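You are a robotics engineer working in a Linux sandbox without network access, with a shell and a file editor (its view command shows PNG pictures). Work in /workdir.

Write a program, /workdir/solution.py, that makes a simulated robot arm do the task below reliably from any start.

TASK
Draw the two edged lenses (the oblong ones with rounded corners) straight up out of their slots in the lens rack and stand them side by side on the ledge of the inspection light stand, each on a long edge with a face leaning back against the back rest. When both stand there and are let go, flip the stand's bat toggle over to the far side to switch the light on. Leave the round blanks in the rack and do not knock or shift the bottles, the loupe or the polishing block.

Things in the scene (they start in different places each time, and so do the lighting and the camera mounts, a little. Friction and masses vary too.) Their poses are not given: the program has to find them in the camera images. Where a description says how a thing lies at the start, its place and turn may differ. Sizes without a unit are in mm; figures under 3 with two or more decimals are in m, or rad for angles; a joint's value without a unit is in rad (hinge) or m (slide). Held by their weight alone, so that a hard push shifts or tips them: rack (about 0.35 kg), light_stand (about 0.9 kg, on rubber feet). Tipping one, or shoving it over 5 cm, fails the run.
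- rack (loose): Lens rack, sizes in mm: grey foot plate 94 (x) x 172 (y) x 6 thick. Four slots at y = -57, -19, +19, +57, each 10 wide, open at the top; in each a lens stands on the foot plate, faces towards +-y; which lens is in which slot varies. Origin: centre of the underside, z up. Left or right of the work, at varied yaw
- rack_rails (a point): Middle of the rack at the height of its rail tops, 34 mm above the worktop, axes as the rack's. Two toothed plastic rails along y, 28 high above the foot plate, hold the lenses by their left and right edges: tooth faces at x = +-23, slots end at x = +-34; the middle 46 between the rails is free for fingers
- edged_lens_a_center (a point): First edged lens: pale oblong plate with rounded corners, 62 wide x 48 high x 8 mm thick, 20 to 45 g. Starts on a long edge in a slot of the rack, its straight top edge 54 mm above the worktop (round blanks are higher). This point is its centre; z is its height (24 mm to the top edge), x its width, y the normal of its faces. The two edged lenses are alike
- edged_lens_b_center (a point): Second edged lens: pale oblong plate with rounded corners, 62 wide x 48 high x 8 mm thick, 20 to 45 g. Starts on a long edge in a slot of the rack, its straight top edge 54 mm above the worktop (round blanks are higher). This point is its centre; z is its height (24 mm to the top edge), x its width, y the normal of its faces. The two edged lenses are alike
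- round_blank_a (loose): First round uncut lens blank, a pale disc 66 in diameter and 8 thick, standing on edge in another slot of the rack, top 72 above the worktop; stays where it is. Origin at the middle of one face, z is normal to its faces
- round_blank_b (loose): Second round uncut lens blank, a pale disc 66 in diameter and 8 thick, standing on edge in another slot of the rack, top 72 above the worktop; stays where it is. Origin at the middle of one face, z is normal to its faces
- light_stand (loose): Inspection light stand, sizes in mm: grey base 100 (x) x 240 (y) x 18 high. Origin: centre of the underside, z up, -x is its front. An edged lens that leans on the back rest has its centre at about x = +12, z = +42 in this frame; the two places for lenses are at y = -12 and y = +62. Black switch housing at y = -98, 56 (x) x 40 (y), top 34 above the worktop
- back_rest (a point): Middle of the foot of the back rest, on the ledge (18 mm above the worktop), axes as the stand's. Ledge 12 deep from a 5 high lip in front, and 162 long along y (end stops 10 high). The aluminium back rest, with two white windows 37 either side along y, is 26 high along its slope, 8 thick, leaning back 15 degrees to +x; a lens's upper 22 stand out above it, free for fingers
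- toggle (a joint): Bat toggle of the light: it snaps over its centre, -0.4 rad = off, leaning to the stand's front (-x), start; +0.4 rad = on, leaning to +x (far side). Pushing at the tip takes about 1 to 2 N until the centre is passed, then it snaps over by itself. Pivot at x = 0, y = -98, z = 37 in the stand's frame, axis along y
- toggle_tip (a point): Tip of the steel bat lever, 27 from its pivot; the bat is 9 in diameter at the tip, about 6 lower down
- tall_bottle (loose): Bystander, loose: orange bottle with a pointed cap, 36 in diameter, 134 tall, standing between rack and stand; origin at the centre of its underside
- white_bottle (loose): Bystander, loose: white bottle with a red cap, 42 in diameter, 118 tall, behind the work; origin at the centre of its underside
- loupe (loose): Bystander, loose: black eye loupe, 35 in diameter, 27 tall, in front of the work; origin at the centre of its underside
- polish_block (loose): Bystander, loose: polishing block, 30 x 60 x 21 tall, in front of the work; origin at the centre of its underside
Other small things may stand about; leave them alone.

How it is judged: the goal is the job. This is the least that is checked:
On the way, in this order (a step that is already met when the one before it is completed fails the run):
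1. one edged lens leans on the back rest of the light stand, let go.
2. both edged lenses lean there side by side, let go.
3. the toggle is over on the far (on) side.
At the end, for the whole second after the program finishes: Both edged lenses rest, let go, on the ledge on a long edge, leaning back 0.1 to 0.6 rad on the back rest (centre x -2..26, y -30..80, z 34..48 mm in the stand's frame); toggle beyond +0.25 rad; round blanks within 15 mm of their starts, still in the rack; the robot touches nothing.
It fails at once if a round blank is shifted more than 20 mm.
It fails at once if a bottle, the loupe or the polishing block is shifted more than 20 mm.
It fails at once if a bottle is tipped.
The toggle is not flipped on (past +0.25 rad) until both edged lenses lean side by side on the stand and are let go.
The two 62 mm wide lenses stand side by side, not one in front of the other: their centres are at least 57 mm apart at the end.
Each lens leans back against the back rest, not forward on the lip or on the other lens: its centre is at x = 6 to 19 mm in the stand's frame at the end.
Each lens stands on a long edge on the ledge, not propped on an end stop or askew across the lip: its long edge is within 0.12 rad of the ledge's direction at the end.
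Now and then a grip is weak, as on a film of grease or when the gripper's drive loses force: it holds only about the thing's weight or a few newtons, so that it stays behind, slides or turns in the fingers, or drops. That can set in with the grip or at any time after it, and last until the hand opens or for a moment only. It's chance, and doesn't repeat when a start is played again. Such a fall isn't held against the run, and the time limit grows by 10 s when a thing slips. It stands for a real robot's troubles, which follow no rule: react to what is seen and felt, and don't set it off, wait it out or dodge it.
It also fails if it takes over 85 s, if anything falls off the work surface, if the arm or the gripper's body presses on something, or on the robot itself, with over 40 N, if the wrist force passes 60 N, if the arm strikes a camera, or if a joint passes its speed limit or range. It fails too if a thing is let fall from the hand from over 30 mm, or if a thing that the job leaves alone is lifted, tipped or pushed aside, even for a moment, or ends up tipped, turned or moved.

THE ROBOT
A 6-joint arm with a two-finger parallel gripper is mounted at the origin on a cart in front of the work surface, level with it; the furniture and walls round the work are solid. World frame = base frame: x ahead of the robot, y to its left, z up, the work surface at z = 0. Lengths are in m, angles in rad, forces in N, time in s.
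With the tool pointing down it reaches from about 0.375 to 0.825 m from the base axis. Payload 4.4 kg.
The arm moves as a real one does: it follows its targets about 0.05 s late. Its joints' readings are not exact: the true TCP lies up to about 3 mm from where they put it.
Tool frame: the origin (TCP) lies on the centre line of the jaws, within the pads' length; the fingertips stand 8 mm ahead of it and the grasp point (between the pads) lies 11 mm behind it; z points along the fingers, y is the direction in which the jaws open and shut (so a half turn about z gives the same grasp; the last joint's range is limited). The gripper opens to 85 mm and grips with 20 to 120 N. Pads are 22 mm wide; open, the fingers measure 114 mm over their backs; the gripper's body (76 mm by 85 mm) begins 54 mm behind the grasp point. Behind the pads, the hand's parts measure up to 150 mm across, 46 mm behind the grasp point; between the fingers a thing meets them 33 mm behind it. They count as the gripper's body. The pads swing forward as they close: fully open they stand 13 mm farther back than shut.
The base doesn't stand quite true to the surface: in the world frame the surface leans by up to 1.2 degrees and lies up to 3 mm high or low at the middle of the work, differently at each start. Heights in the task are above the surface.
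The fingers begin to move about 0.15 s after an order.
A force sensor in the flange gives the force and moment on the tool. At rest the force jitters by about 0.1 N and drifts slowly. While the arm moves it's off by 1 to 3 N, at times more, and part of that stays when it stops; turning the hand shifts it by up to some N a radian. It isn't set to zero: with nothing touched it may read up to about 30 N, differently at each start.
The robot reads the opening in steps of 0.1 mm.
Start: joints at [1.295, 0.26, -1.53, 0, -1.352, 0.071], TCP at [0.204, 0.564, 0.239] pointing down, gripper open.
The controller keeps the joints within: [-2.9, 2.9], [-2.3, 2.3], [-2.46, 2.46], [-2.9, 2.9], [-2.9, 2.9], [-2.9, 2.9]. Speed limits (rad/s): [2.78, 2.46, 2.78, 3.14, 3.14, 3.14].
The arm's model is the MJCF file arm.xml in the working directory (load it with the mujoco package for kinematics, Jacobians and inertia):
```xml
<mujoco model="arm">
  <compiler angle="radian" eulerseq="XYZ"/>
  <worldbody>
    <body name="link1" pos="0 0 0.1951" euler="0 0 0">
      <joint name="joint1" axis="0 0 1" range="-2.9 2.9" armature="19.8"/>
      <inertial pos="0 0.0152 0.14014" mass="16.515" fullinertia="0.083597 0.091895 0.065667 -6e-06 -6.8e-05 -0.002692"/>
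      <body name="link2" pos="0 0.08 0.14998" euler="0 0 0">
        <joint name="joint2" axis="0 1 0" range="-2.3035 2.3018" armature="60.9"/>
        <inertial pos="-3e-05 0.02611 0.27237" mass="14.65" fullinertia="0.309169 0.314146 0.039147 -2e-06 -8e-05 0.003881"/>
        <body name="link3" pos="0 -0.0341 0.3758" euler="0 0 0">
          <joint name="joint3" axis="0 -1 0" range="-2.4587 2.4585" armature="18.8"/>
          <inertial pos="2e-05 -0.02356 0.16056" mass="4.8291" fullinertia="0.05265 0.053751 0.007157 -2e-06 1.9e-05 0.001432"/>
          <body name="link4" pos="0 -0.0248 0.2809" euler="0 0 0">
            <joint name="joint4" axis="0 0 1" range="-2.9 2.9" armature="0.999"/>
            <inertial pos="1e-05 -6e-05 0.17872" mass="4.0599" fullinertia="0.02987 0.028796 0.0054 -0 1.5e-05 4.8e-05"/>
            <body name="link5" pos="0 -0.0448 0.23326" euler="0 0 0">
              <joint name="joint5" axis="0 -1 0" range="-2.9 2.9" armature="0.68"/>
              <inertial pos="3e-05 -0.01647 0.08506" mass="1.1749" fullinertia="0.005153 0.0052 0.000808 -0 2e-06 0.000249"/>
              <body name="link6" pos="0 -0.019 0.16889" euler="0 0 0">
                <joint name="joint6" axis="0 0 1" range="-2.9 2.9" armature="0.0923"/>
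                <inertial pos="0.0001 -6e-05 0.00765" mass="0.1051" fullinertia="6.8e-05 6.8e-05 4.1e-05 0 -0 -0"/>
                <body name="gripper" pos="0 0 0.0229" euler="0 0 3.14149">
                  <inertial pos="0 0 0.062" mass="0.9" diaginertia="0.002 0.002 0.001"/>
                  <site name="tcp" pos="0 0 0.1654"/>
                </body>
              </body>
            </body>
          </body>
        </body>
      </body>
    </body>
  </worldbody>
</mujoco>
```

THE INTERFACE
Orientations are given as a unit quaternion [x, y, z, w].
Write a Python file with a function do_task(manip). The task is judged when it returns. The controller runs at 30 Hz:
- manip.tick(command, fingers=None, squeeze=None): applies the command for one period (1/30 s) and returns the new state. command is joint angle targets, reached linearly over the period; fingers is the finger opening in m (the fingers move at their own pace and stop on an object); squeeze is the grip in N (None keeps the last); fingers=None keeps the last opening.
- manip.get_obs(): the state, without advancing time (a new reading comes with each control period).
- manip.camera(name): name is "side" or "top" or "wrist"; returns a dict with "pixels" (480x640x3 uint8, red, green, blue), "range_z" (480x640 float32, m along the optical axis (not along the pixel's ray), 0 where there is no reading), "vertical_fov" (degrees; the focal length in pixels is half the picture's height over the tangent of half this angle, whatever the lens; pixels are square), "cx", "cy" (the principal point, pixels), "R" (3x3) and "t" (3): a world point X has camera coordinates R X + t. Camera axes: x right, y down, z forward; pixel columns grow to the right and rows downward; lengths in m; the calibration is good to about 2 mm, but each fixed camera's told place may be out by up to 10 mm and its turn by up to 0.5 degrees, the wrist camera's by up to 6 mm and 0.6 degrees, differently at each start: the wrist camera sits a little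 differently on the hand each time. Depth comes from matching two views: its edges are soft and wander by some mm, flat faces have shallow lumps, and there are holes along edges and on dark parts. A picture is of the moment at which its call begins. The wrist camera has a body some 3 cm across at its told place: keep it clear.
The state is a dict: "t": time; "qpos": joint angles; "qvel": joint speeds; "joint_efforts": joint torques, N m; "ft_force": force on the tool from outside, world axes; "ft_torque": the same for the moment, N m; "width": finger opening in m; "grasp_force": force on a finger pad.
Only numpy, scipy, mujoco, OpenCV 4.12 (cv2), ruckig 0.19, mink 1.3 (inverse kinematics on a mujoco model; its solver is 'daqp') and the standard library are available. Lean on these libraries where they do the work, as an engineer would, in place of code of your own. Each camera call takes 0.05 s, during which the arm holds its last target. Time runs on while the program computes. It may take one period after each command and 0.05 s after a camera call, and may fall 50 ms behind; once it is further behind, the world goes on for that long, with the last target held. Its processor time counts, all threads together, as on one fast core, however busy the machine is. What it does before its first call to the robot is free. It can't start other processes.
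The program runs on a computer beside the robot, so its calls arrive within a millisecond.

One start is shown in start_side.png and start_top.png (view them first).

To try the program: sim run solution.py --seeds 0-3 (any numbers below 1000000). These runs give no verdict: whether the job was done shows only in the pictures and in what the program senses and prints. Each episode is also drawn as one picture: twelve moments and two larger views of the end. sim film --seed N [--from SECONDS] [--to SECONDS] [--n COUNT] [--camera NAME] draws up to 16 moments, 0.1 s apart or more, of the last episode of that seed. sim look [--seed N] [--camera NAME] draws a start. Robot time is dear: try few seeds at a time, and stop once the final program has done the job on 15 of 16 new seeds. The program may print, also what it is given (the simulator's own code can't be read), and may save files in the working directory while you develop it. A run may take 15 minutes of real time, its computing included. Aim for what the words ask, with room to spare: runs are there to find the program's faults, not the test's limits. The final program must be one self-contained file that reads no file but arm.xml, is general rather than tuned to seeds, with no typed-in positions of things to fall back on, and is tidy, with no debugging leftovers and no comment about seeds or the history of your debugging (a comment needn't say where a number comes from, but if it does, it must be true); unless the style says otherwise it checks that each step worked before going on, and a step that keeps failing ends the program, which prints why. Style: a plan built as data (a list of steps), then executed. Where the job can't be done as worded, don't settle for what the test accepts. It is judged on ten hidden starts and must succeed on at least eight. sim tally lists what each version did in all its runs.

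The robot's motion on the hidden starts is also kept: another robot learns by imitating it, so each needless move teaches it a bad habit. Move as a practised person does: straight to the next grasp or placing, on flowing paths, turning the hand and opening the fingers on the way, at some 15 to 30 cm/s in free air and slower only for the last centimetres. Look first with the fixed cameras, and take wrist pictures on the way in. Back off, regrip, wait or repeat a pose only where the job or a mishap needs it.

View /workdir/start_side.png

View /workdir/start_top.png

```bash
cd /workdir; ls -la; sim --help; sim run --help; sim look --help; sim film --help; nproc; python -V
```

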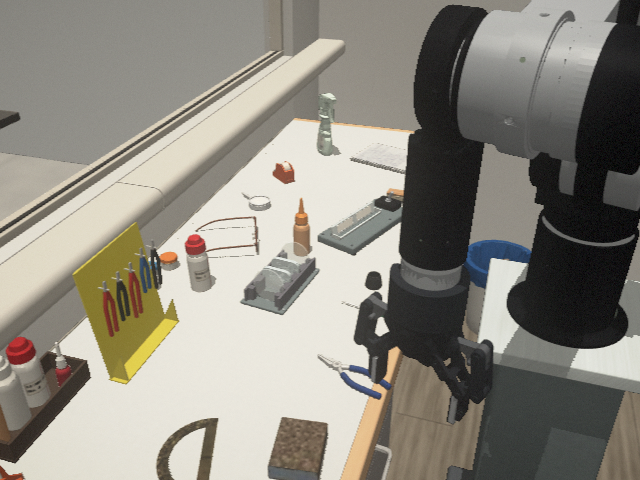

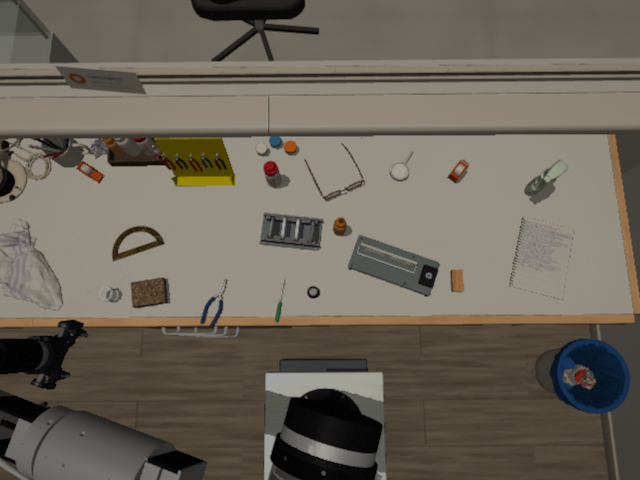

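```text
total 796
drwxr-xr-x  3 agent agent   4096 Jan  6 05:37 .
drwxr-xr-x 23 root  root    4096 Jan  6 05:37 ..
-rw-r--r--  1 agent agent   2074 Jan  1  1970 arm.xml
drwxr-xr-x  2 agent agent   4096 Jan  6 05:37 pics
-rw-r--r--  1 agent agent 478170 Jan  1  1970 start_side.png
-rw-r--r--  1 agent agent 318781 Jan  1  1970 start_top.png
usage: sim [-h] {run,look,film,tally} ...

positional arguments:
  {run,look,film,tally}

options:
  -h, --help            show this help message and exit
usage: sim run [-h] [--seeds SEEDS] [--film] program

positional arguments:
  program

options:
  -h, --help     show this help message and exit
  --seeds SEEDS
  --film
usage: sim look [-h] [--seed SEED] [--camera CAMERA]

options:
  -h, --help       show this help message and exit
  --seed SEED
  --camera CAMERA
usage: sim film [-h] [--seed SEED] [--from START] [--to STOP] [--n N]
                [--camera CAMERA]

options:
  -h, --help       show this help message and exit
  --seed SEED
  --from START
  --to STOP
  --n N
  --camera CAMERA
4
Python 3.13.15
```

```bash
cd /workdir; mkdir -p dev data; cat > dev/grab.py <<'E'
import numpy as np, pickle, time, os
def do_task(manip):
    d={c:manip.camera(c) for c in ("top","side","wrist")}
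    d['obs']=manip.get_obs()
    n=len([f for f in os.listdir('data') if f.startswith('start')])
    pickle.dump(d,open(f'data/start{n}_{os.getpid()}_{int(time.time()*1000)%100000}.pkl','wb'))
    print(n, d['obs'])
    for c in ("top","side","wrist"):
        k=d[c]; print(c,k['vertical_fov'],k['cx'],k['cy'],(-k['R'].T@k['t']).round(4),np.round(k['R'],3).tolist())
E
time sim run dev/grab.py --seeds 0-7; ls data pics; python -c "import matplotlib; print(matplotlib.__version__)"
```

```text
seed 0: ran (1.45 s)
  peaks (forces smoothed over 0.04 s; joint_speed as a share of its limit): {'wrist_N': 0.05, 'joint_speed': 0.0}
  printed:
    2 {'t': 0.15, 'qpos': array([ 1.29519886e+00,  2.60514308e-01, -1.53044699e+00,  7.30855201e-05,
           -1.35169705e+00,  7.13011161e-02]), 'qvel': array([-1.21319623e-04, -9.92733860e-06,  6.28333253e-04,  4.93807519e-04,
           -6.29746492e-04, -1.59981697e-05]), 'joint_efforts': array([-7.19411134e-03, -5.70211529e+01,  4.80974877e+01, -1.32814636e+00,
           -3.09563855e-02, -4.46786505e-03]), 'ft_force': array([  5.58659419,  10.72011229, -17.88962049]), 'ft_torque': array([ 0.26358455, -0.33688128, -0.10995887]), 'grasp_force': 0.0, 'width': 0.085375}
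    top 52.07555239037346 318.8610050938239 235.06698140847146 [2.513e-01 1.200e-03 1.356e+00] [[-0.007, -1.0, -0.01], [-0.977, 0.009, -0.214], [0.214, 0.009, -0.977]]
    side 41.639200345136835 300.9693755557926 234.5205693129833 [0.1448 1.076  0.7366] [[-0.95, -0.311, -0.013], [-0.146, 0.483, -0.863], [0.275, -0.818, -0.505]]
    wrist 49.84595560765448 322.0118743959629 235.71064961675816 [0.2076 0.6397 0.3739] [[0.94, -0.34, 0.0], [-0.326, -0.901, 0.285], [-0.097, -0.269, -0.958]]
seed 1: ran (1.45 s)
  peaks (forces smoothed over 0.04 s; joint_speed as a share of its limit): {'wrist_N': 0.03, 'joint_speed': 0.0}
  printed:
    0 {'t': 0.15, 'qpos': array([ 1.29521190e+00,  2.60503993e-01, -1.53045217e+00,  8.92458089e-05,
           -1.35170168e+00,  7.13008366e-02]), 'qvel': array([-2.73918306e-04,  6.67520467e-04, -5.14665956e-05,  1.49193746e-04,
           -5.42337386e-04, -4.92570368e-04]), 'joint_efforts': array([-1.01421070e+00, -7.43845995e+01,  4.83417348e+01, -1.38345827e+00,
            2.33103491e-02, -1.77578288e-04]), 'ft_force': array([  1.64240954, -10.26106185,  -4.63839441]), 'ft_torque': array([-0.10328311,  0.03537097, -0.11395119]), 'grasp_force': 0.0, 'width': 0.085375}
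    top 52.07555239037346 318.8610050938239 235.06698140847146 [0.2679 0.0086 1.3496] [[-0.019, -1.0, 0.002], [-0.984, 0.018, -0.175], [0.174, -0.005, -0.985]]
    side 41.639200345136835 300.9693755557926 234.5205693129833 [0.1746 1.0895 0.7499] [[-0.956, -0.293, 0.011], [-0.16, 0.487, -0.858], [0.246, -0.823, -0.513]]
    wrist 49.84595560765448 322.0118743959629 235.71064961675816 [0.2076 0.6397 0.374 ] [[0.94, -0.34, 0.0], [-0.326, -0.901, 0.285], [-0.097, -0.269, -0.958]]
seed 2: ran (1.45 s)
  peaks (forces smoothed over 0.04 s; joint_speed as a share of its limit): {'wrist_N': 0.04, 'joint_speed': 0.0}
  printed:
    3 {'t': 0.15, 'qpos': array([ 1.29520450e+00,  2.60518225e-01, -1.53044195e+00,  7.22755911e-05,
           -1.35170540e+00,  7.12905268e-02]), 'qvel': array([-0.00050293,  0.00036454,  0.00020168, -0.00013322,  0.00063096,
           -0.00051234]), 'joint_efforts': array([ 2.18570135e-01, -7.60969328e+01,  4.80484418e+01, -1.31768706e+00,
           -4.80184292e-02, -4.40126873e-03]), 'ft_force': array([ -0.49739418,  -3.79129791, -15.3052594 ]), 'ft_torque': array([ 0.13502132,  0.22113136, -0.05412092]), 'grasp_force': 0.0, 'width': 0.085375}
    top 52.07555239037346 318.8610050938239 235.06698140847146 [ 0.2306 -0.0214  1.377 ] [[-0.025, -0.999, -0.023], [-0.976, 0.03, -0.214], [0.215, 0.017, -0.977]]
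    side 41.639200345136835 300.9693755557926 234.5205693129833 [0.1658 1.0757 0.7544] [[-0.949, -0.313, -0.033], [-0.136, 0.501, -0.855], [0.284, -0.807, -0.518]]
    wrist 49.84595560765448 322.0118743959629 235.71064961675816 [0.2076 0.6397 0.374 ] [[0.94, -0.34, 0.0], [-0.326, -0.901, 0.285], [-0.097, -0.269, -0.958]]
seed 3: ran (1.45 s)
  peaks (forces smoothed over 0.04 s; joint_speed as a share of its limit): {'wrist_N': 0.02, 'joint_speed': 0.0}
  printed:
    1 {'t': 0.15, 'qpos': array([ 1.29518461e+00,  2.60518604e-01, -1.53044408e+00,  7.43620533e-05,
           -1.35169143e+00,  7.13006517e-02]), 'qvel': array([-3.39999604e-04, -3.21478880e-04,  5.61285389e-04,  6.78958759e-05,
           -5.34008892e-04, -1.04610817e-05]), 'joint_efforts': array([ 1.17332172e+00, -5.70352193e+01,  4.80791959e+01, -1.25103251e+00,
           -2.83887322e-02,  7.39380354e-03]), 'ft_force': array([5.09029597e+00, 1.39786044e-03, 5.26330756e-01]), 'ft_torque': array([ 0.00937996, -0.0589751 , -0.04190247]), 'grasp_force': 0.0, 'width': 0.085375}
    top 52.07555239037346 318.8610050938239 235.06698140847146 [ 0.223  -0.0103  1.3648] [[0.019, -1.0, -0.002], [-0.976, -0.018, -0.217], [0.217, 0.006, -0.976]]
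    side 41.639200345136835 300.9693755557926 234.5205693129833 [0.1294 1.0812 0.7349] [[-0.938, -0.346, 0.004], [-0.179, 0.474, -0.862], [0.296, -0.81, -0.506]]
    wrist 49.84595560765448 322.0118743959629 235.71064961675816 [0.2076 0.6397 0.374 ] [[0.94, -0.34, 0.0], [-0.326, -0.901, 0.285], [-0.097, -0.269, -0.958]]
seed 4: ran (1.45 s)
  peaks (forces smoothed over 0.04 s; joint_speed as a share of its limit): {'wrist_N': 0.04, 'joint_speed': 0.0}
  printed:
    6 {'t': 0.15, 'qpos': array([ 1.29521120e+00,  2.60506679e-01, -1.53045484e+00,  7.94285572e-05,
           -1.35170004e+00,  7.12954609e-02]), 'qvel': array([-6.87246083e-06, -2.70694054e-04, -3.51795849e-04, -7.05761220e-06,
           -7.09619733e-05, -1.91697591e-04]), 'joint_efforts': array([-7.28815452e-01, -5.59022683e+01,  4.83627266e+01, -1.35987571e+00,
            3.65719991e-02, -8.47761735e-03]), 'ft_force': array([-12.56460475,  -1.16993625,  -3.60107204]), 'ft_torque': array([-0.00140424,  0.39563698, -0.14485811]), 'grasp_force': 0.0, 'width': 0.085375}
    top 52.07555239037346 318.8610050938239 235.06698140847146 [0.2644 0.0095 1.3463] [[-0.074, -0.997, -0.002], [-0.976, 0.073, -0.205], [0.205, -0.013, -0.979]]
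    side 41.639200345136835 300.9693755557926 234.5205693129833 [0.1598 1.0912 0.7495] [[-0.94, -0.338, 0.037], [-0.199, 0.459, -0.866], [0.276, -0.822, -0.499]]
    wrist 49.84595560765448 322.0118743959629 235.71064961675816 [0.2076 0.6397 0.374 ] [[0.94, -0.34, 0.0], [-0.326, -0.901, 0.285], [-0.097, -0.269, -0.958]]
seed 5: ran (1.45 s)
  peaks (forces smoothed over 0.04 s; joint_speed as a share of its limit): {'wrist_N': 0.02, 'joint_speed': 0.0}
  printed:
    5 {'t': 0.15, 'qpos': array([ 1.29520151e+00,  2.60516005e-01, -1.53044405e+00,  8.05871009e-05,
           -1.35169987e+00,  7.12997596e-02]), 'qvel': array([ 5.83350608e-05,  3.03555180e-04,  2.46825664e-04,  6.94784271e-04,
           -1.02359565e-04, -2.05223426e-04]), 'joint_efforts': array([-3.20860525e-04, -7.62888644e+01,  3.57934522e+01, -1.32703796e+00,
           -5.12180693e-02, -8.49588135e-03]), 'ft_force': array([  2.20597011, -12.64890321,  -2.36923426]), 'ft_torque': array([-0.74348683, -0.24531194,  0.51812562]), 'grasp_force': 0.0, 'width': 0.085375}
    top 52.07555239037346 318.8610050938239 235.06698140847146 [ 0.2248 -0.0193  1.3706] [[-0.039, -0.999, -0.021], [-0.974, 0.042, -0.221], [0.222, 0.012, -0.975]]
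    side 41.639200345136835 300.9693755557926 234.5205693129833 [0.1712 1.0654 0.7512] [[-0.955, -0.295, -0.025], [-0.136, 0.512, -0.848], [0.263, -0.807, -0.529]]
    wrist 49.84595560765448 322.0118743959629 235.71064961675816 [0.2076 0.6397 0.374 ] [[0.94, -0.34, 0.0], [-0.326, -0.901, 0.285], [-0.097, -0.269, -0.958]]
seed 6: ran (1.45 s)
  peaks (forces smoothed over 0.04 s; joint_speed as a share of its limit): {'wrist_N': 0.04, 'joint_speed': 0.0}
  printed:
    4 {'t': 0.15, 'qpos': array([ 1.29520554e+00,  2.60503240e-01, -1.53044042e+00,  7.98230495e-05,
           -1.35169065e+00,  7.12989935e-02]), 'qvel': array([-1.41945237e-04,  8.62714159e-04, -6.16520204e-04, -2.17475984e-04,
           -1.12954486e-04,  4.53305106e-05]), 'joint_efforts': array([-8.64065659e-01, -7.47965942e+01,  3.59993576e+01, -1.37170367e+00,
            3.98084649e-03,  8.75463535e-03]), 'ft_force': array([-5.37221655, 14.2247651 ,  1.41992203]), 'ft_torque': array([0.36744048, 0.12719579, 0.09786883]), 'grasp_force': 0.0, 'width': 0.085375}
    top 52.07555239037346 318.8610050938239 235.06698140847146 [ 0.25   -0.0183  1.3816] [[0.059, -0.998, 0.005], [-0.979, -0.059, -0.193], [0.193, 0.007, -0.981]]
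    side 41.639200345136835 300.9693755557926 234.5205693129833 [0.1565 1.0802 0.7605] [[-0.946, -0.325, 0.009], [-0.178, 0.494, -0.851], [0.272, -0.806, -0.525]]
    wrist 49.84595560765448 322.0118743959629 235.71064961675816 [0.2076 0.6397 0.374 ] [[0.94, -0.34, 0.0], [-0.326, -0.901, 0.285], [-0.097, -0.269, -0.958]]
seed 7: ran (1.45 s)
  peaks (forces smoothed over 0.04 s; joint_speed as a share of its limit): {'wrist_N': 0.05, 'joint_speed': 0.0}
  printed:
    7 {'t': 0.15, 'qpos': array([ 1.29519053e+00,  2.60510607e-01, -1.53045076e+00,  8.15341643e-05,
           -1.35169287e+00,  7.12968159e-02]), 'qvel': array([ 3.88748670e-05, -5.27592461e-04,  9.81397128e-05, -2.30389412e-04,
           -5.78436949e-04, -2.89280698e-04]), 'joint_efforts': array([ 5.74927516e-01, -7.64325888e+01,  4.79740135e+01, -1.30927970e+00,
           -5.48684457e-02, -6.96449811e-03]), 'ft_force': array([  2.91540384, -10.02678814,   0.91591051]), 'ft_torque': array([-0.21050214, -0.05650732,  0.02008272]), 'grasp_force': 0.0, 'width': 0.085375}
    top 52.07555239037346 318.8610050938239 235.06698140847146 [ 0.2334 -0.0078  1.342 ] [[-0.014, -1.0, 0.008], [-0.977, 0.012, -0.211], [0.211, -0.011, -0.977]]
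    side 41.639200345136835 300.9693755557926 234.5205693129833 [0.1385 1.0556 0.7335] [[-0.941, -0.34, 0.005], [-0.176, 0.473, -0.863], [0.291, -0.813, -0.505]]
    wrist 49.84595560765448 322.0118743959629 235.71064961675816 [0.2076 0.6397 0.3739] [[0.94, -0.34, 0.0], [-0.326, -0.901, 0.285], [-0.097, -0.269, -0.958]]
8 run
data:
start0_913_97339.pkl
start1_914_97809.pkl
start2_910_98138.pkl
start3_911_99359.pkl
start4_953_9765.pkl
start5_950_10116.pkl
start6_947_10878.pkl
start7_956_11178.pkl

pics:

real	0m26.653s
user	0m0.028s
sys	0m0.008s
Traceback (most recent call last):
  File "<string>", line 1, in <module>
    import matplotlib; print(matplotlib.__version__)
    ^^^^^^^^^^^^^^^^^
ModuleNotFoundError: No module named 'matplotlib'
```

```bash
cd /workdir; cat > dev/v1.py <<'E'
import numpy as np, pickle, glob, cv2
def cloud(k):
    z=k['range_z']; f=240/np.tan(np.radians(k['vertical_fov'])/2)
    v,u=np.mgrid[:480,:640]
    P=np.stack([(u-k['cx'])/f*z,(v-k['cy'])/f*z,z],-1)
    return (P-k['t'])@k['R']
rows=[]
for fn in sorted(glob.glob('data/start*.pkl')):
    d=pickle.load(open(fn,'rb')); k=d['top']; P=cloud(k)
    s=np.s_[130:330,170:490]
    m=(k['range_z']>0)&(P[...,0]>.38)&(P[...,0]<.8)&(abs(P[...,1])<.5)&(abs(P[...,2])<.03)
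    for t in (.02,.008,.004,.003):
        A=np.c_[P[m][:,:2],np.ones(m.sum())]; c=np.linalg.lstsq(A,P[m][:,2],rcond=None)[0]
        h=P[...,2]-P[...,:2]@c[:2]-c[2]; m2=m&(abs(h)<t); m=m2
    print(fn,c,h[m].std())
    hv=cv2.applyColorMap(np.clip((h+.005)/.08*255,0,255).astype(np.uint8),cv2.COLORMAP_TURBO); hv[k['range_z']==0]=0
    rows.append(cv2.resize(np.hstack([k['pixels'][s][...,::-1],hv[s]]),None,fx=2.5,fy=2.5,interpolation=cv2.INTER_NEAREST))
cv2.imwrite('pics/a.png',np.vstack(rows[:4]));cv2.imwrite('pics/b.png',np.vstack(rows[4:]))
cv2.imwrite('pics/w.png',d['wrist']['pixels'][...,::-1])
E
python dev/v1.py
```

View /workdir/pics/a.png

View /workdir/pics/b.png

View /workdir/pics/w.png

```text
data/start0_913_97339.pkl [-0.01896745  0.00762788  0.00989007] 0.001669967915385076
data/start1_914_97809.pkl [ 0.01881549  0.00061607 -0.01285119] 0.0016693617514375364
data/start2_910_98138.pkl [-0.00069039  0.01104265  0.00200368] 0.0016781956137014334
data/start3_911_99359.pkl [0.00403651 0.01622553 0.0015507 ] 0.0016652249880259268
data/start4_953_9765.pkl [-0.0120916  -0.00130147  0.01115231] 0.001668905581520096
data/start5_950_10116.pkl [ 0.00060932  0.01833395 -0.0017821 ] 0.0016717088586650063
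data/start6_947_10878.pkl [-0.01593822 -0.00200811  0.0094286 ] 0.0016653491407255464
data/start7_956_11178.pkl [ 0.01897463  0.01854437 -0.00541272] 0.0016679800402456101
```

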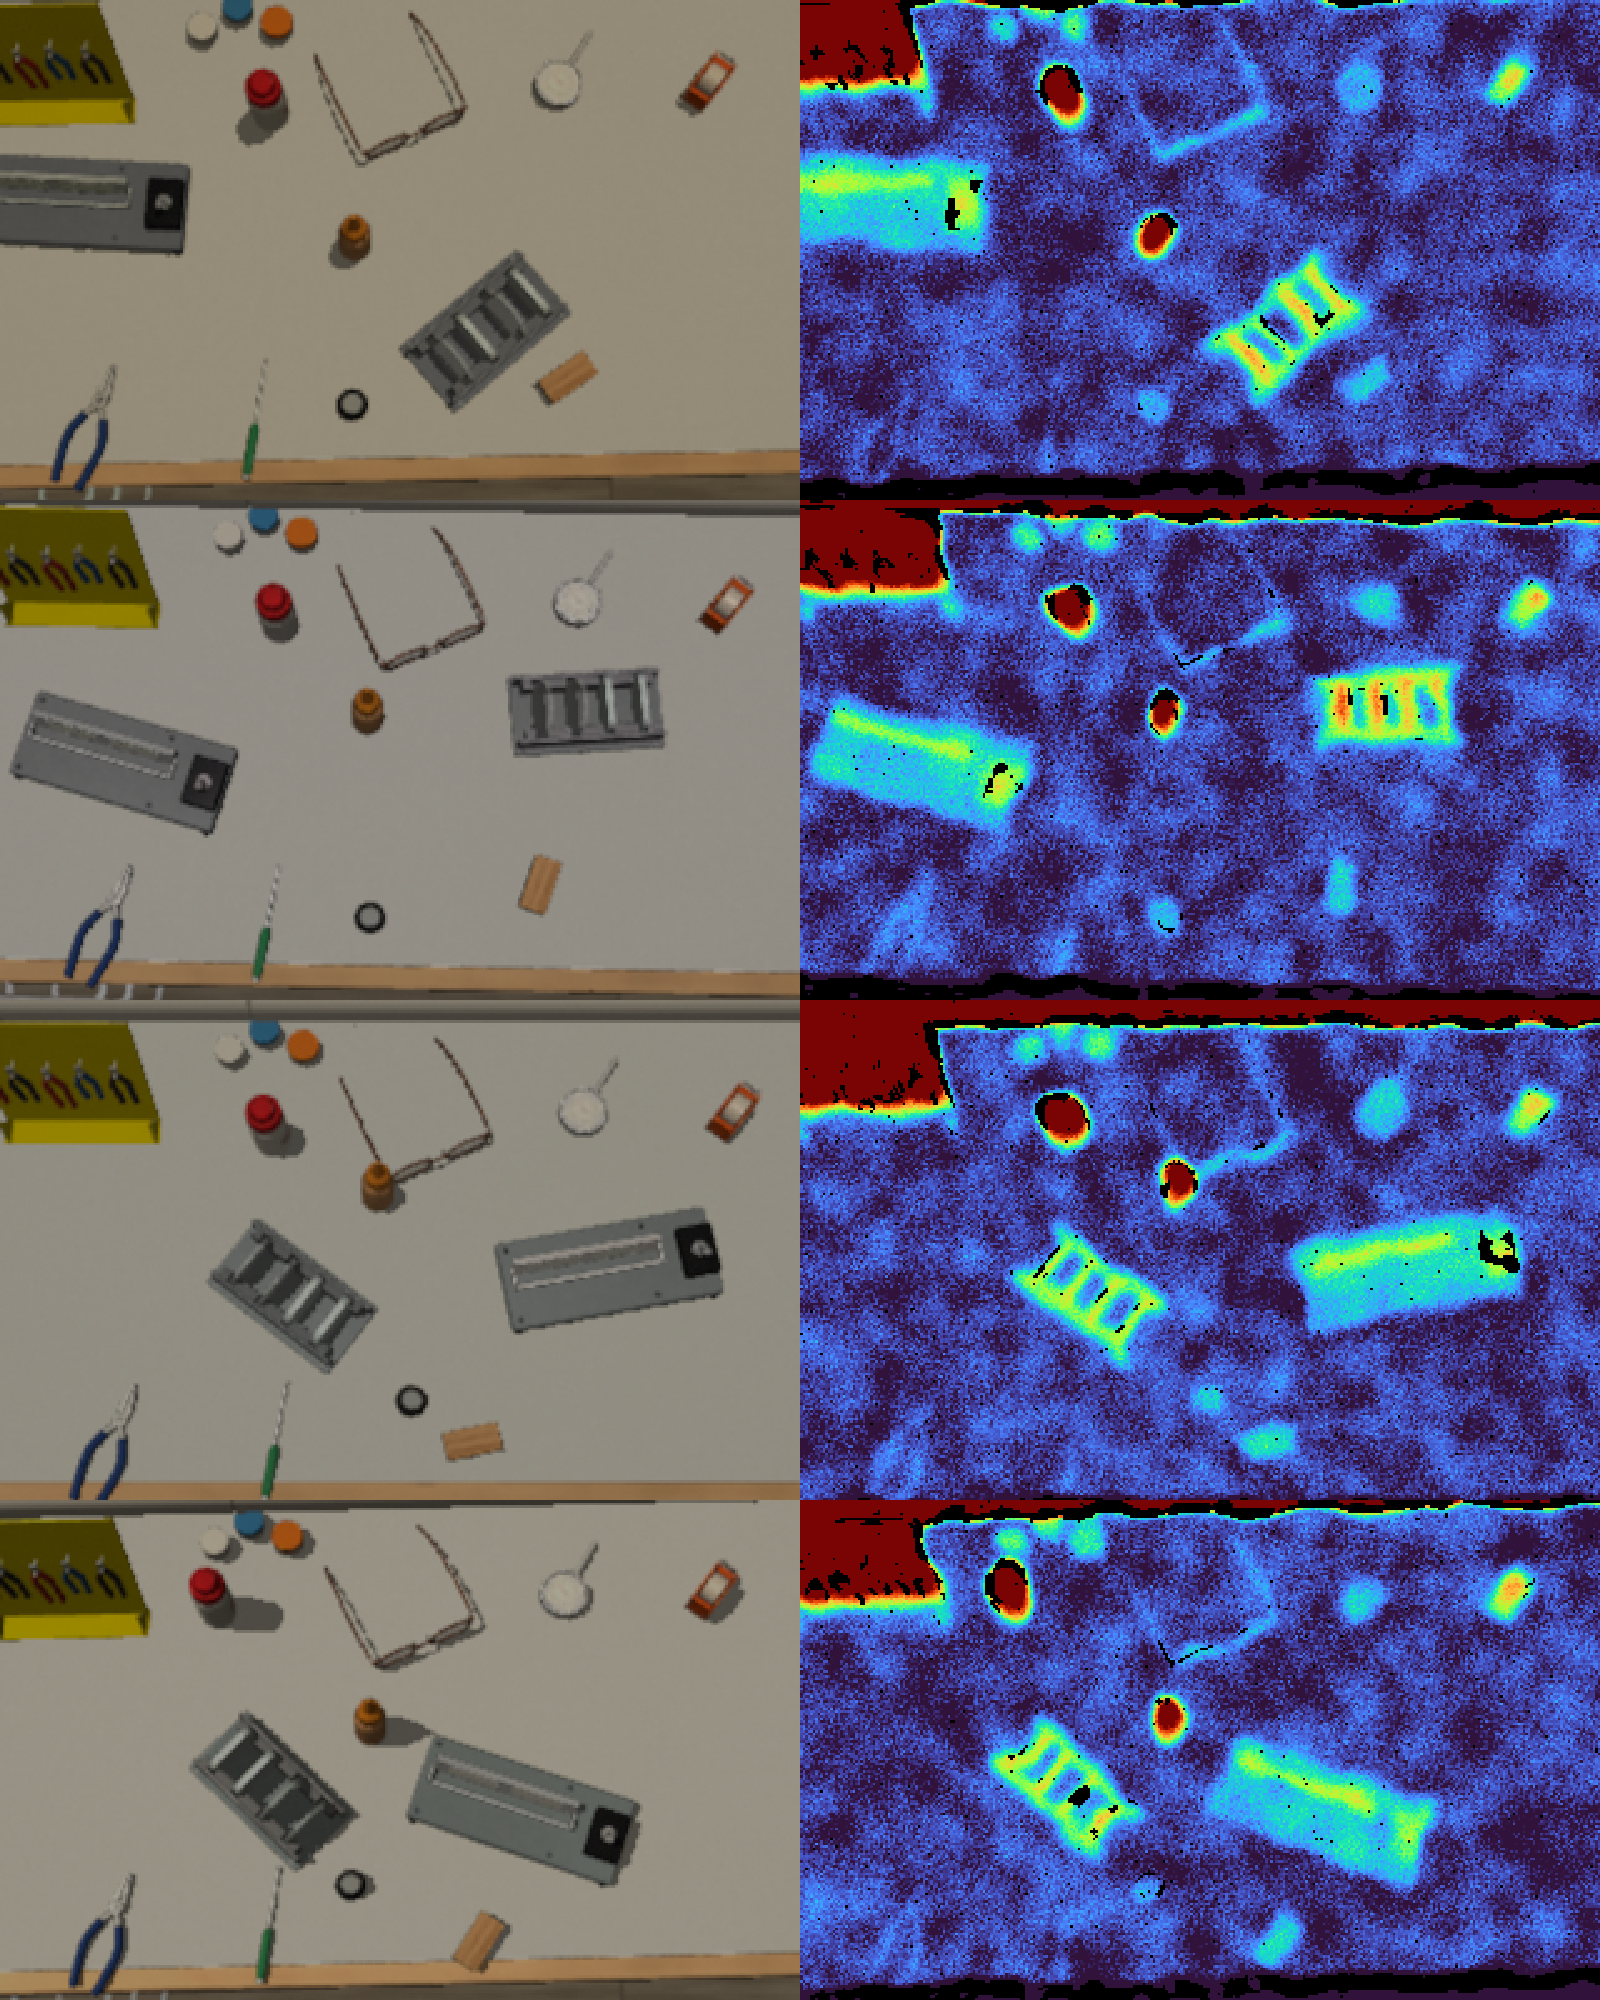

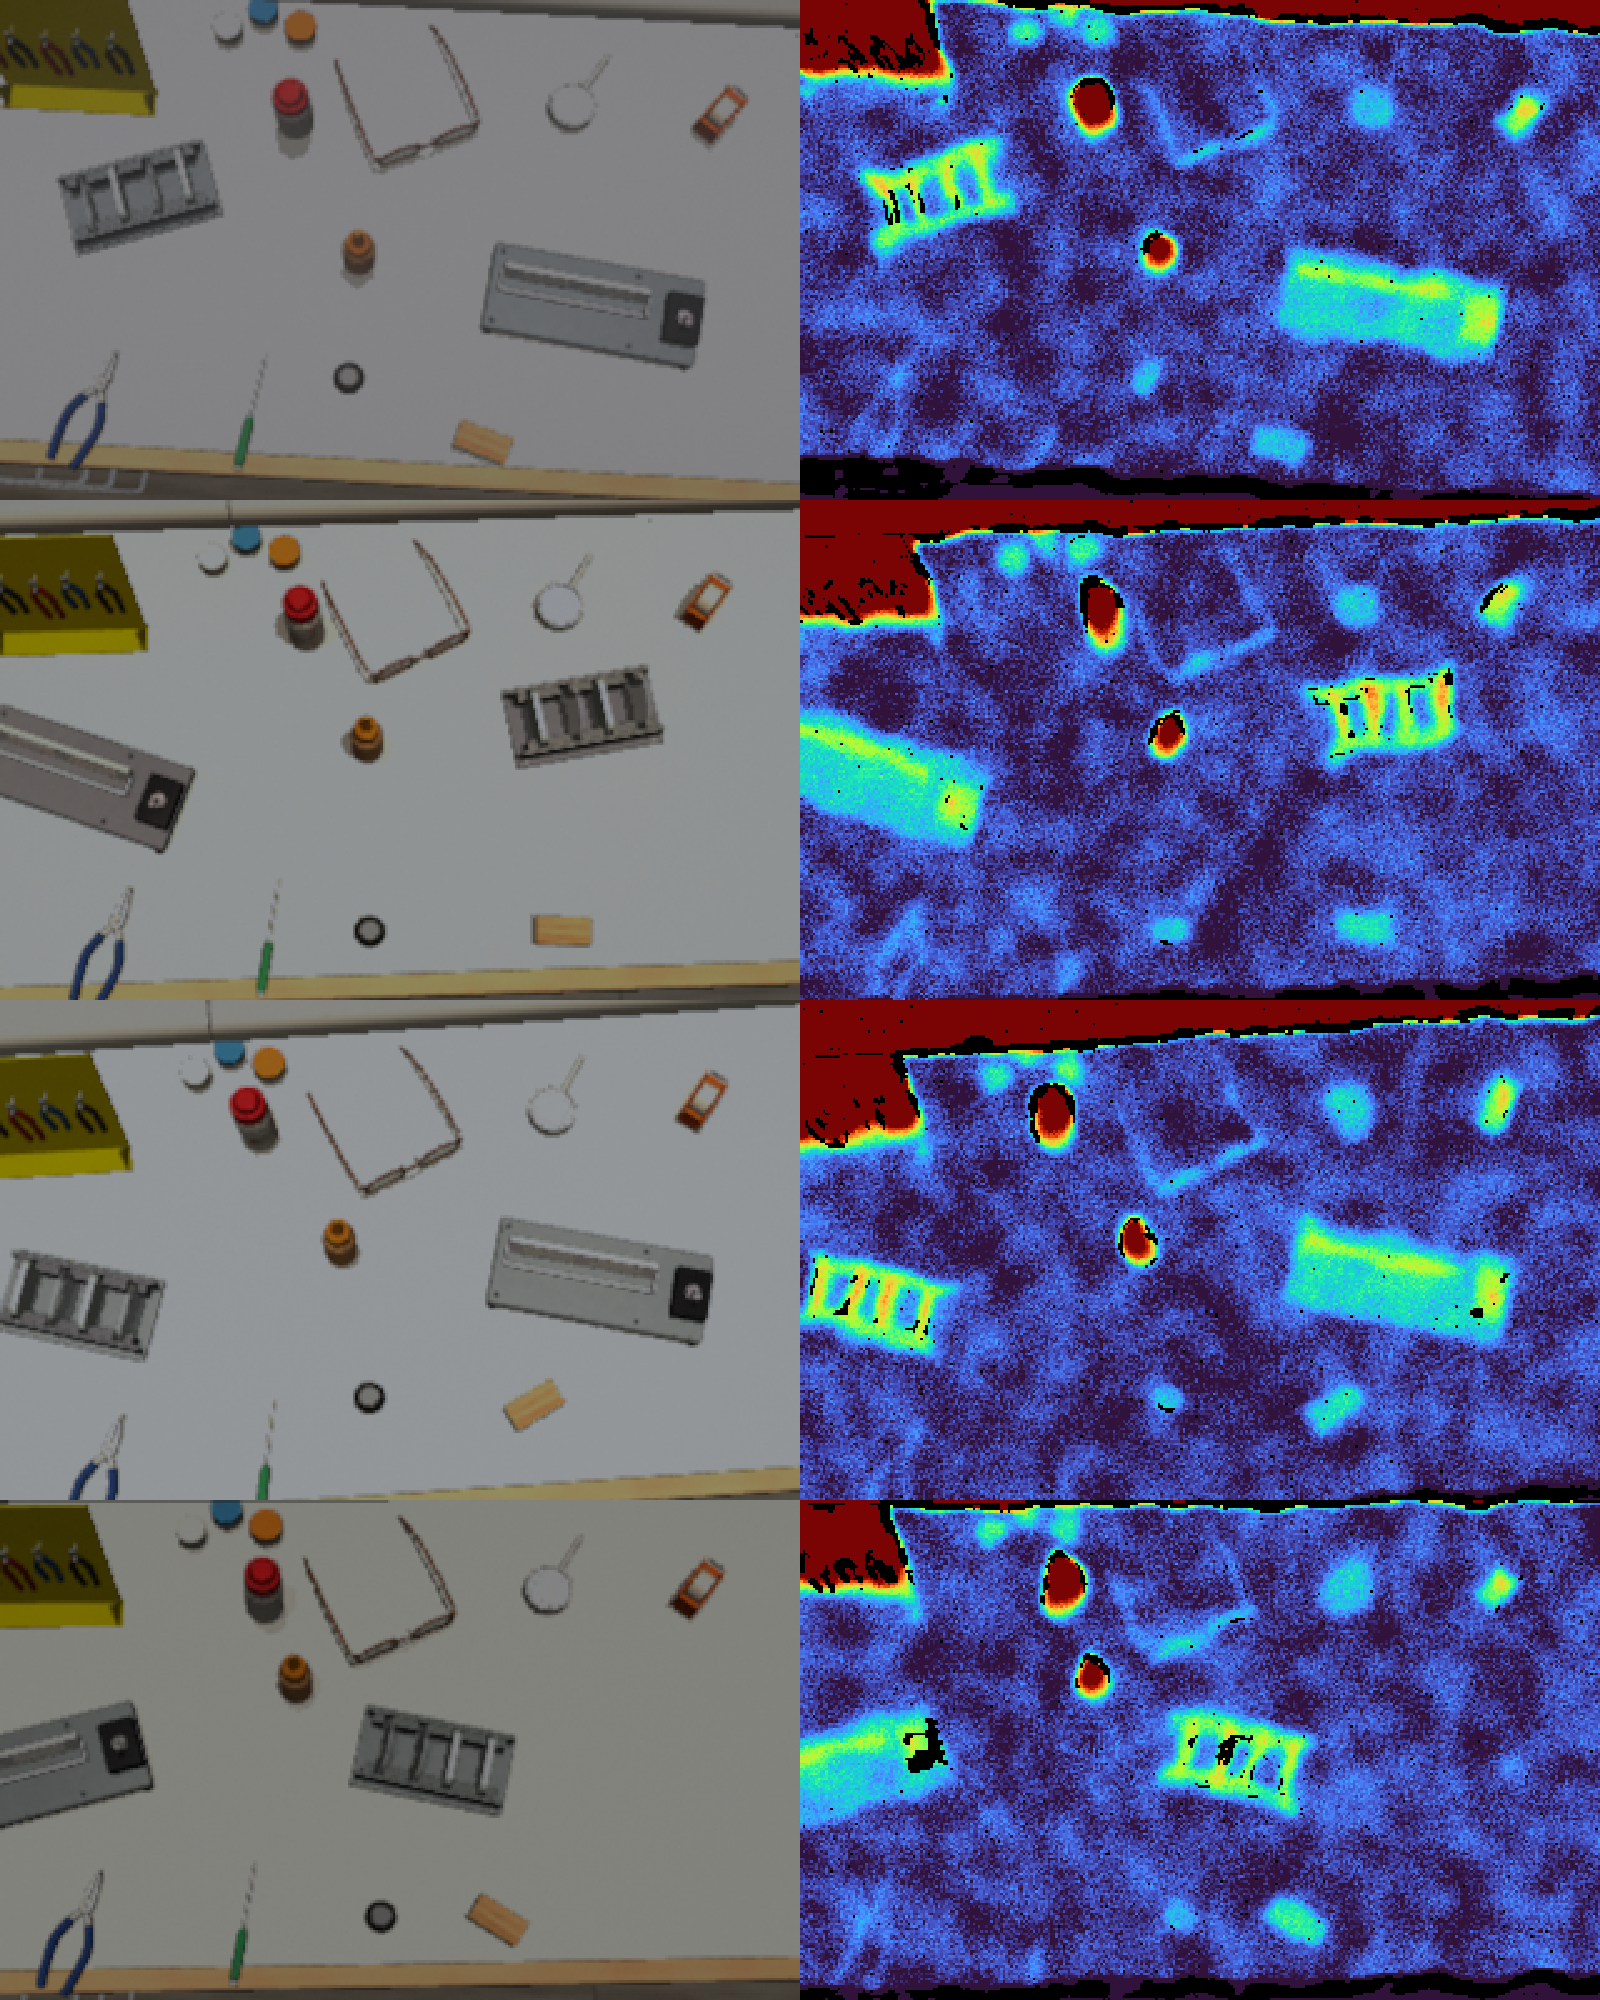

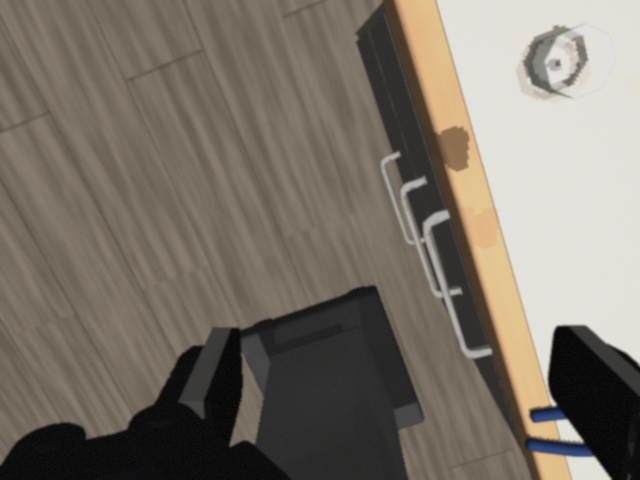

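```bash
cd /workdir; cat > dev/c.py <<'E'
import numpy as np, pickle, glob, cv2, time
def cloud(k,st=1):
    z=k['range_z'][::st,::st]; f=240/np.tan(np.radians(k['vertical_fov'])/2)
    v,u=np.mgrid[:480:st,:640:st]
    P=np.stack([(u-k['cx'])/f*z,(v-k['cy'])/f*z,z],-1)
    return (P-k['t'])@k['R']
def plane(P):
    P=P[(P[:,0]>.38)&(P[:,0]<.8)&(abs(P[:,1])<.6)&(abs(P[:,2])<.04)][::7]
    A=np.c_[P[:,:2],np.ones(len(P))]; m=np.ones(len(P),bool)
    for t in (.012,.006,.004,.003,.003):
        c=np.linalg.lstsq(A[m],P[m,2],rcond=None)[0]; m=abs(P[:,2]-A@c)<t
    return c
RACK=[(0,0,47,86,6),(33,0,9,80,32),(-33,0,9,80,32)]+[(0,y,30,5,45) for y in(-57,-19,19,57)]
STAND=[(0,0,50,120,18),(17,25,6,81,40),(0,-98,28,20,34)]
def templ(boxes,yaw,n,res):
    g=(np.arange(2*n+1)-n)*res; X,Y=np.meshgrid(g,g,indexing='ij')
    x=np.cos(yaw)*X+np.sin(yaw)*Y; y=-np.sin(yaw)*X+np.cos(yaw)*Y
    T=np.zeros_like(x,np.float32)
    for cx,cy,hx,hy,h in boxes: T=np.maximum(T,h*np.clip((hx-abs(x-cx))/res+.5,0,1)*np.clip((hy-abs(y-cy))/res+.5,0,1))
    return cv2.GaussianBlur(T.astype(np.float32),(0,0),1.2),((abs(x)<boxes[0][2]+14)&(abs(y)<boxes[0][3]+14)).astype(np.float32)
def coarse(k):
    P=cloud(k)[k['range_z']>0]; c=plane(P); h=P[:,2]-P[:,:2]@c[:2]-c[2]
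    res=4;i=np.round((P[:,0]-.25)*1000/res).astype(int);j=np.round((P[:,1]+.6)*1000/res).astype(int)
    m=(i>=0)&(i<160)&(j>=0)&(j<300)
    S=np.bincount(i[m]*300+j[m],np.clip(h[m],0,.07)*1000,48000).reshape(160,300);N=np.bincount(i[m]*300+j[m],None,48000).reshape(160,300).astype(float)
    H=(cv2.GaussianBlur(S,(0,0),.7)/(cv2.GaussianBlur(N,(0,0),.7)+1e-6)).astype(np.float32)
    out=[]
    for B,yaws,n in((RACK,np.radians(np.arange(-90,90,3)),29),(STAND,np.radians(np.arange(-90,90,3)),38)):
        best=[]
        for y in yaws:
            T,M=templ(B,y,n,res)
            r=(cv2.matchTemplate(H*H,M,cv2.TM_CCORR)-2*cv2.matchTemplate(H,T*M,cv2.TM_CCORR))/(T*T*M).sum()+1
            a=np.unravel_index(r.argmin(),r.shape); best.append((r.min(),.25+(a[0]+n)*res/1e3,-.6+(a[1]+n)*res/1e3,y))
        out.append(min(best))
    return c,out,P,h
if __name__=='__main__':
  for fn in sorted(glob.glob('data/start*.pkl')):
    d=pickle.load(open(fn,'rb')); t=time.time();c,o,P,h=coarse(d['top']); print(np.round(o,3).tolist(),time.time()-t)
  for x in np.arange(.66,1.0,.02):
    m=(abs(P[:,0]-x)<.01); print(round(x,2),[round(float(np.r_[h[m&(abs(P[:,1]-y)<.05)],0].max()),3) for y in np.arange(-.4,.61,.1)])
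  import mujoco
  m=mujoco.MjModel.from_xml_path('arm.xml');D=mujoco.MjData(m);D.qpos[:]=d['obs']['qpos'];mujoco.mj_kinematics(m,D)
  R=D.site_xmat[0].reshape(3,3);p=D.site_xpos[0];k=d['wrist'];print(R,p,R.T@(-k['R'].T@k['t']-p),R.T@k['R'].T)
E
python dev/c.py
```

```text
[[0.168, 0.434, -0.12, 0.681], [0.052, 0.582, 0.328, -0.052]] 0.4056224822998047
[[0.305, 0.526, 0.32, -0.262], [0.035, 0.522, 0.284, -0.262]] 0.3729548454284668
[[0.084, 0.514, 0.104, -0.628], [0.049, 0.542, -0.252, 0.157]] 0.35311150550842285
[[0.127, 0.506, 0.124, -0.785], [0.045, 0.474, -0.164, -0.367]] 0.2671027183532715
[[0.159, 0.582, 0.264, 0.367], [0.043, 0.486, -0.256, -0.105]] 0.23081469535827637
[[0.206, 0.582, -0.252, 0.105], [0.048, 0.534, 0.332, -0.367]] 0.23789405822753906
[[0.186, 0.522, 0.324, -0.314], [0.041, 0.506, -0.256, -0.262]] 0.22212719917297363
[[0.111, 0.526, -0.092, -0.262], [0.042, 0.514, 0.352, 0.262]] 0.21902012825012207
0.66 [0.006, 0.004, 0.005, 0.019, 0.027, 0.013, 0.004, 0.013, 0.011, 0.006, 0.004]
0.68 [0.01, 0.008, 0.012, 0.02, 0.014, 0.105, 0.009, 0.025, 0.017, 0.006, 0.005]
0.7 [0.045, 0.008, 0.022, 0.017, 0.013, 0.119, 0.01, 0.148, 0.141, 0.009, 0.008]
0.72 [0.045, 0.015, 0.025, 0.009, 0.014, 0.113, 0.01, 0.158, 0.191, 0.079, 0.006]
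0.74 [0.031, 0.014, 0.024, 0.012, 0.009, 0.197, 0.012, 0.195, 0.199, 0.069, 0.035]
0.76 [0.21, 0.213, 0.218, 0.212, 0.212, 0.211, 0.215, 0.216, 0.215, 0.216, 0.215]
0.78 [0.214, 0.215, 0.217, 0.214, 0.215, 0.213, 0.213, 0.217, 0.218, 0.217, 0.218]
0.8 [0.213, 0.213, 0.219, 0.215, 0.216, 0.215, 0.212, 0.214, 0.217, 0.217, 0.215]
0.82 [0.214, 0.21, 0.216, 0.216, 0.213, 0.214, 0.213, 0.214, 0.214, 0.216, 0.216]
0.84 [0.215, 0.213, 0.213, 0.217, 0.216, 0.215, 0.214, 0.214, 0.213, 0.215, 0.214]
0.86 [0.213, 0.215, 0.214, 0.214, 0.218, 0.219, 0.215, 0.215, 0.216, 0.29, 0.291]
0.88 [0.225, 0.232, 0.227, 0.229, 0.237, 0.234, 0.231, 0.235, 0.235, 0.29, 0.289]
0.9 [0.235, 0.236, 0.235, 0.234, 0.237, 0.235, 0.235, 0.235, 0.236, 0.272, 0.282]
0.92 [0.234, 0.232, 0.233, 0.232, 0.234, 0.234, 0.231, 0.233, 0.232, 0.247, 0.246]
0.94 [0.225, 0.226, 0.226, 0.223, 0.227, 0.223, 0.227, 0.22, 0.22, 0.223, 0.224]
0.96 [0.203, 0.204, 0.208, 0.203, 0.21, 0.205, 0.206, 0.196, 0.197, 0.2, 0.203]
0.98 [0.171, 0.177, 0.176, 0.178, 0.175, 0.179, 0.162, 0.163, 0.168, 0.173, 0.162]
[[ 3.39906542e-01  9.40459148e-01 -3.65470416e-04]
 [ 9.40458617e-01 -3.39906739e-01 -9.99863753e-04]
 [-1.06455687e-03 -3.84957133e-06 -9.99999433e-01]] [0.20383973 0.56397823 0.23871735] [ 0.07237002 -0.02219423 -0.13530952] [[-3.20560938e-04 -9.58714844e-01 -2.84369031e-01]
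 [ 9.99999829e-01 -4.46326604e-04  3.77463949e-04]
 [-4.88801755e-04 -2.84368861e-01  9.58714823e-01]]
```

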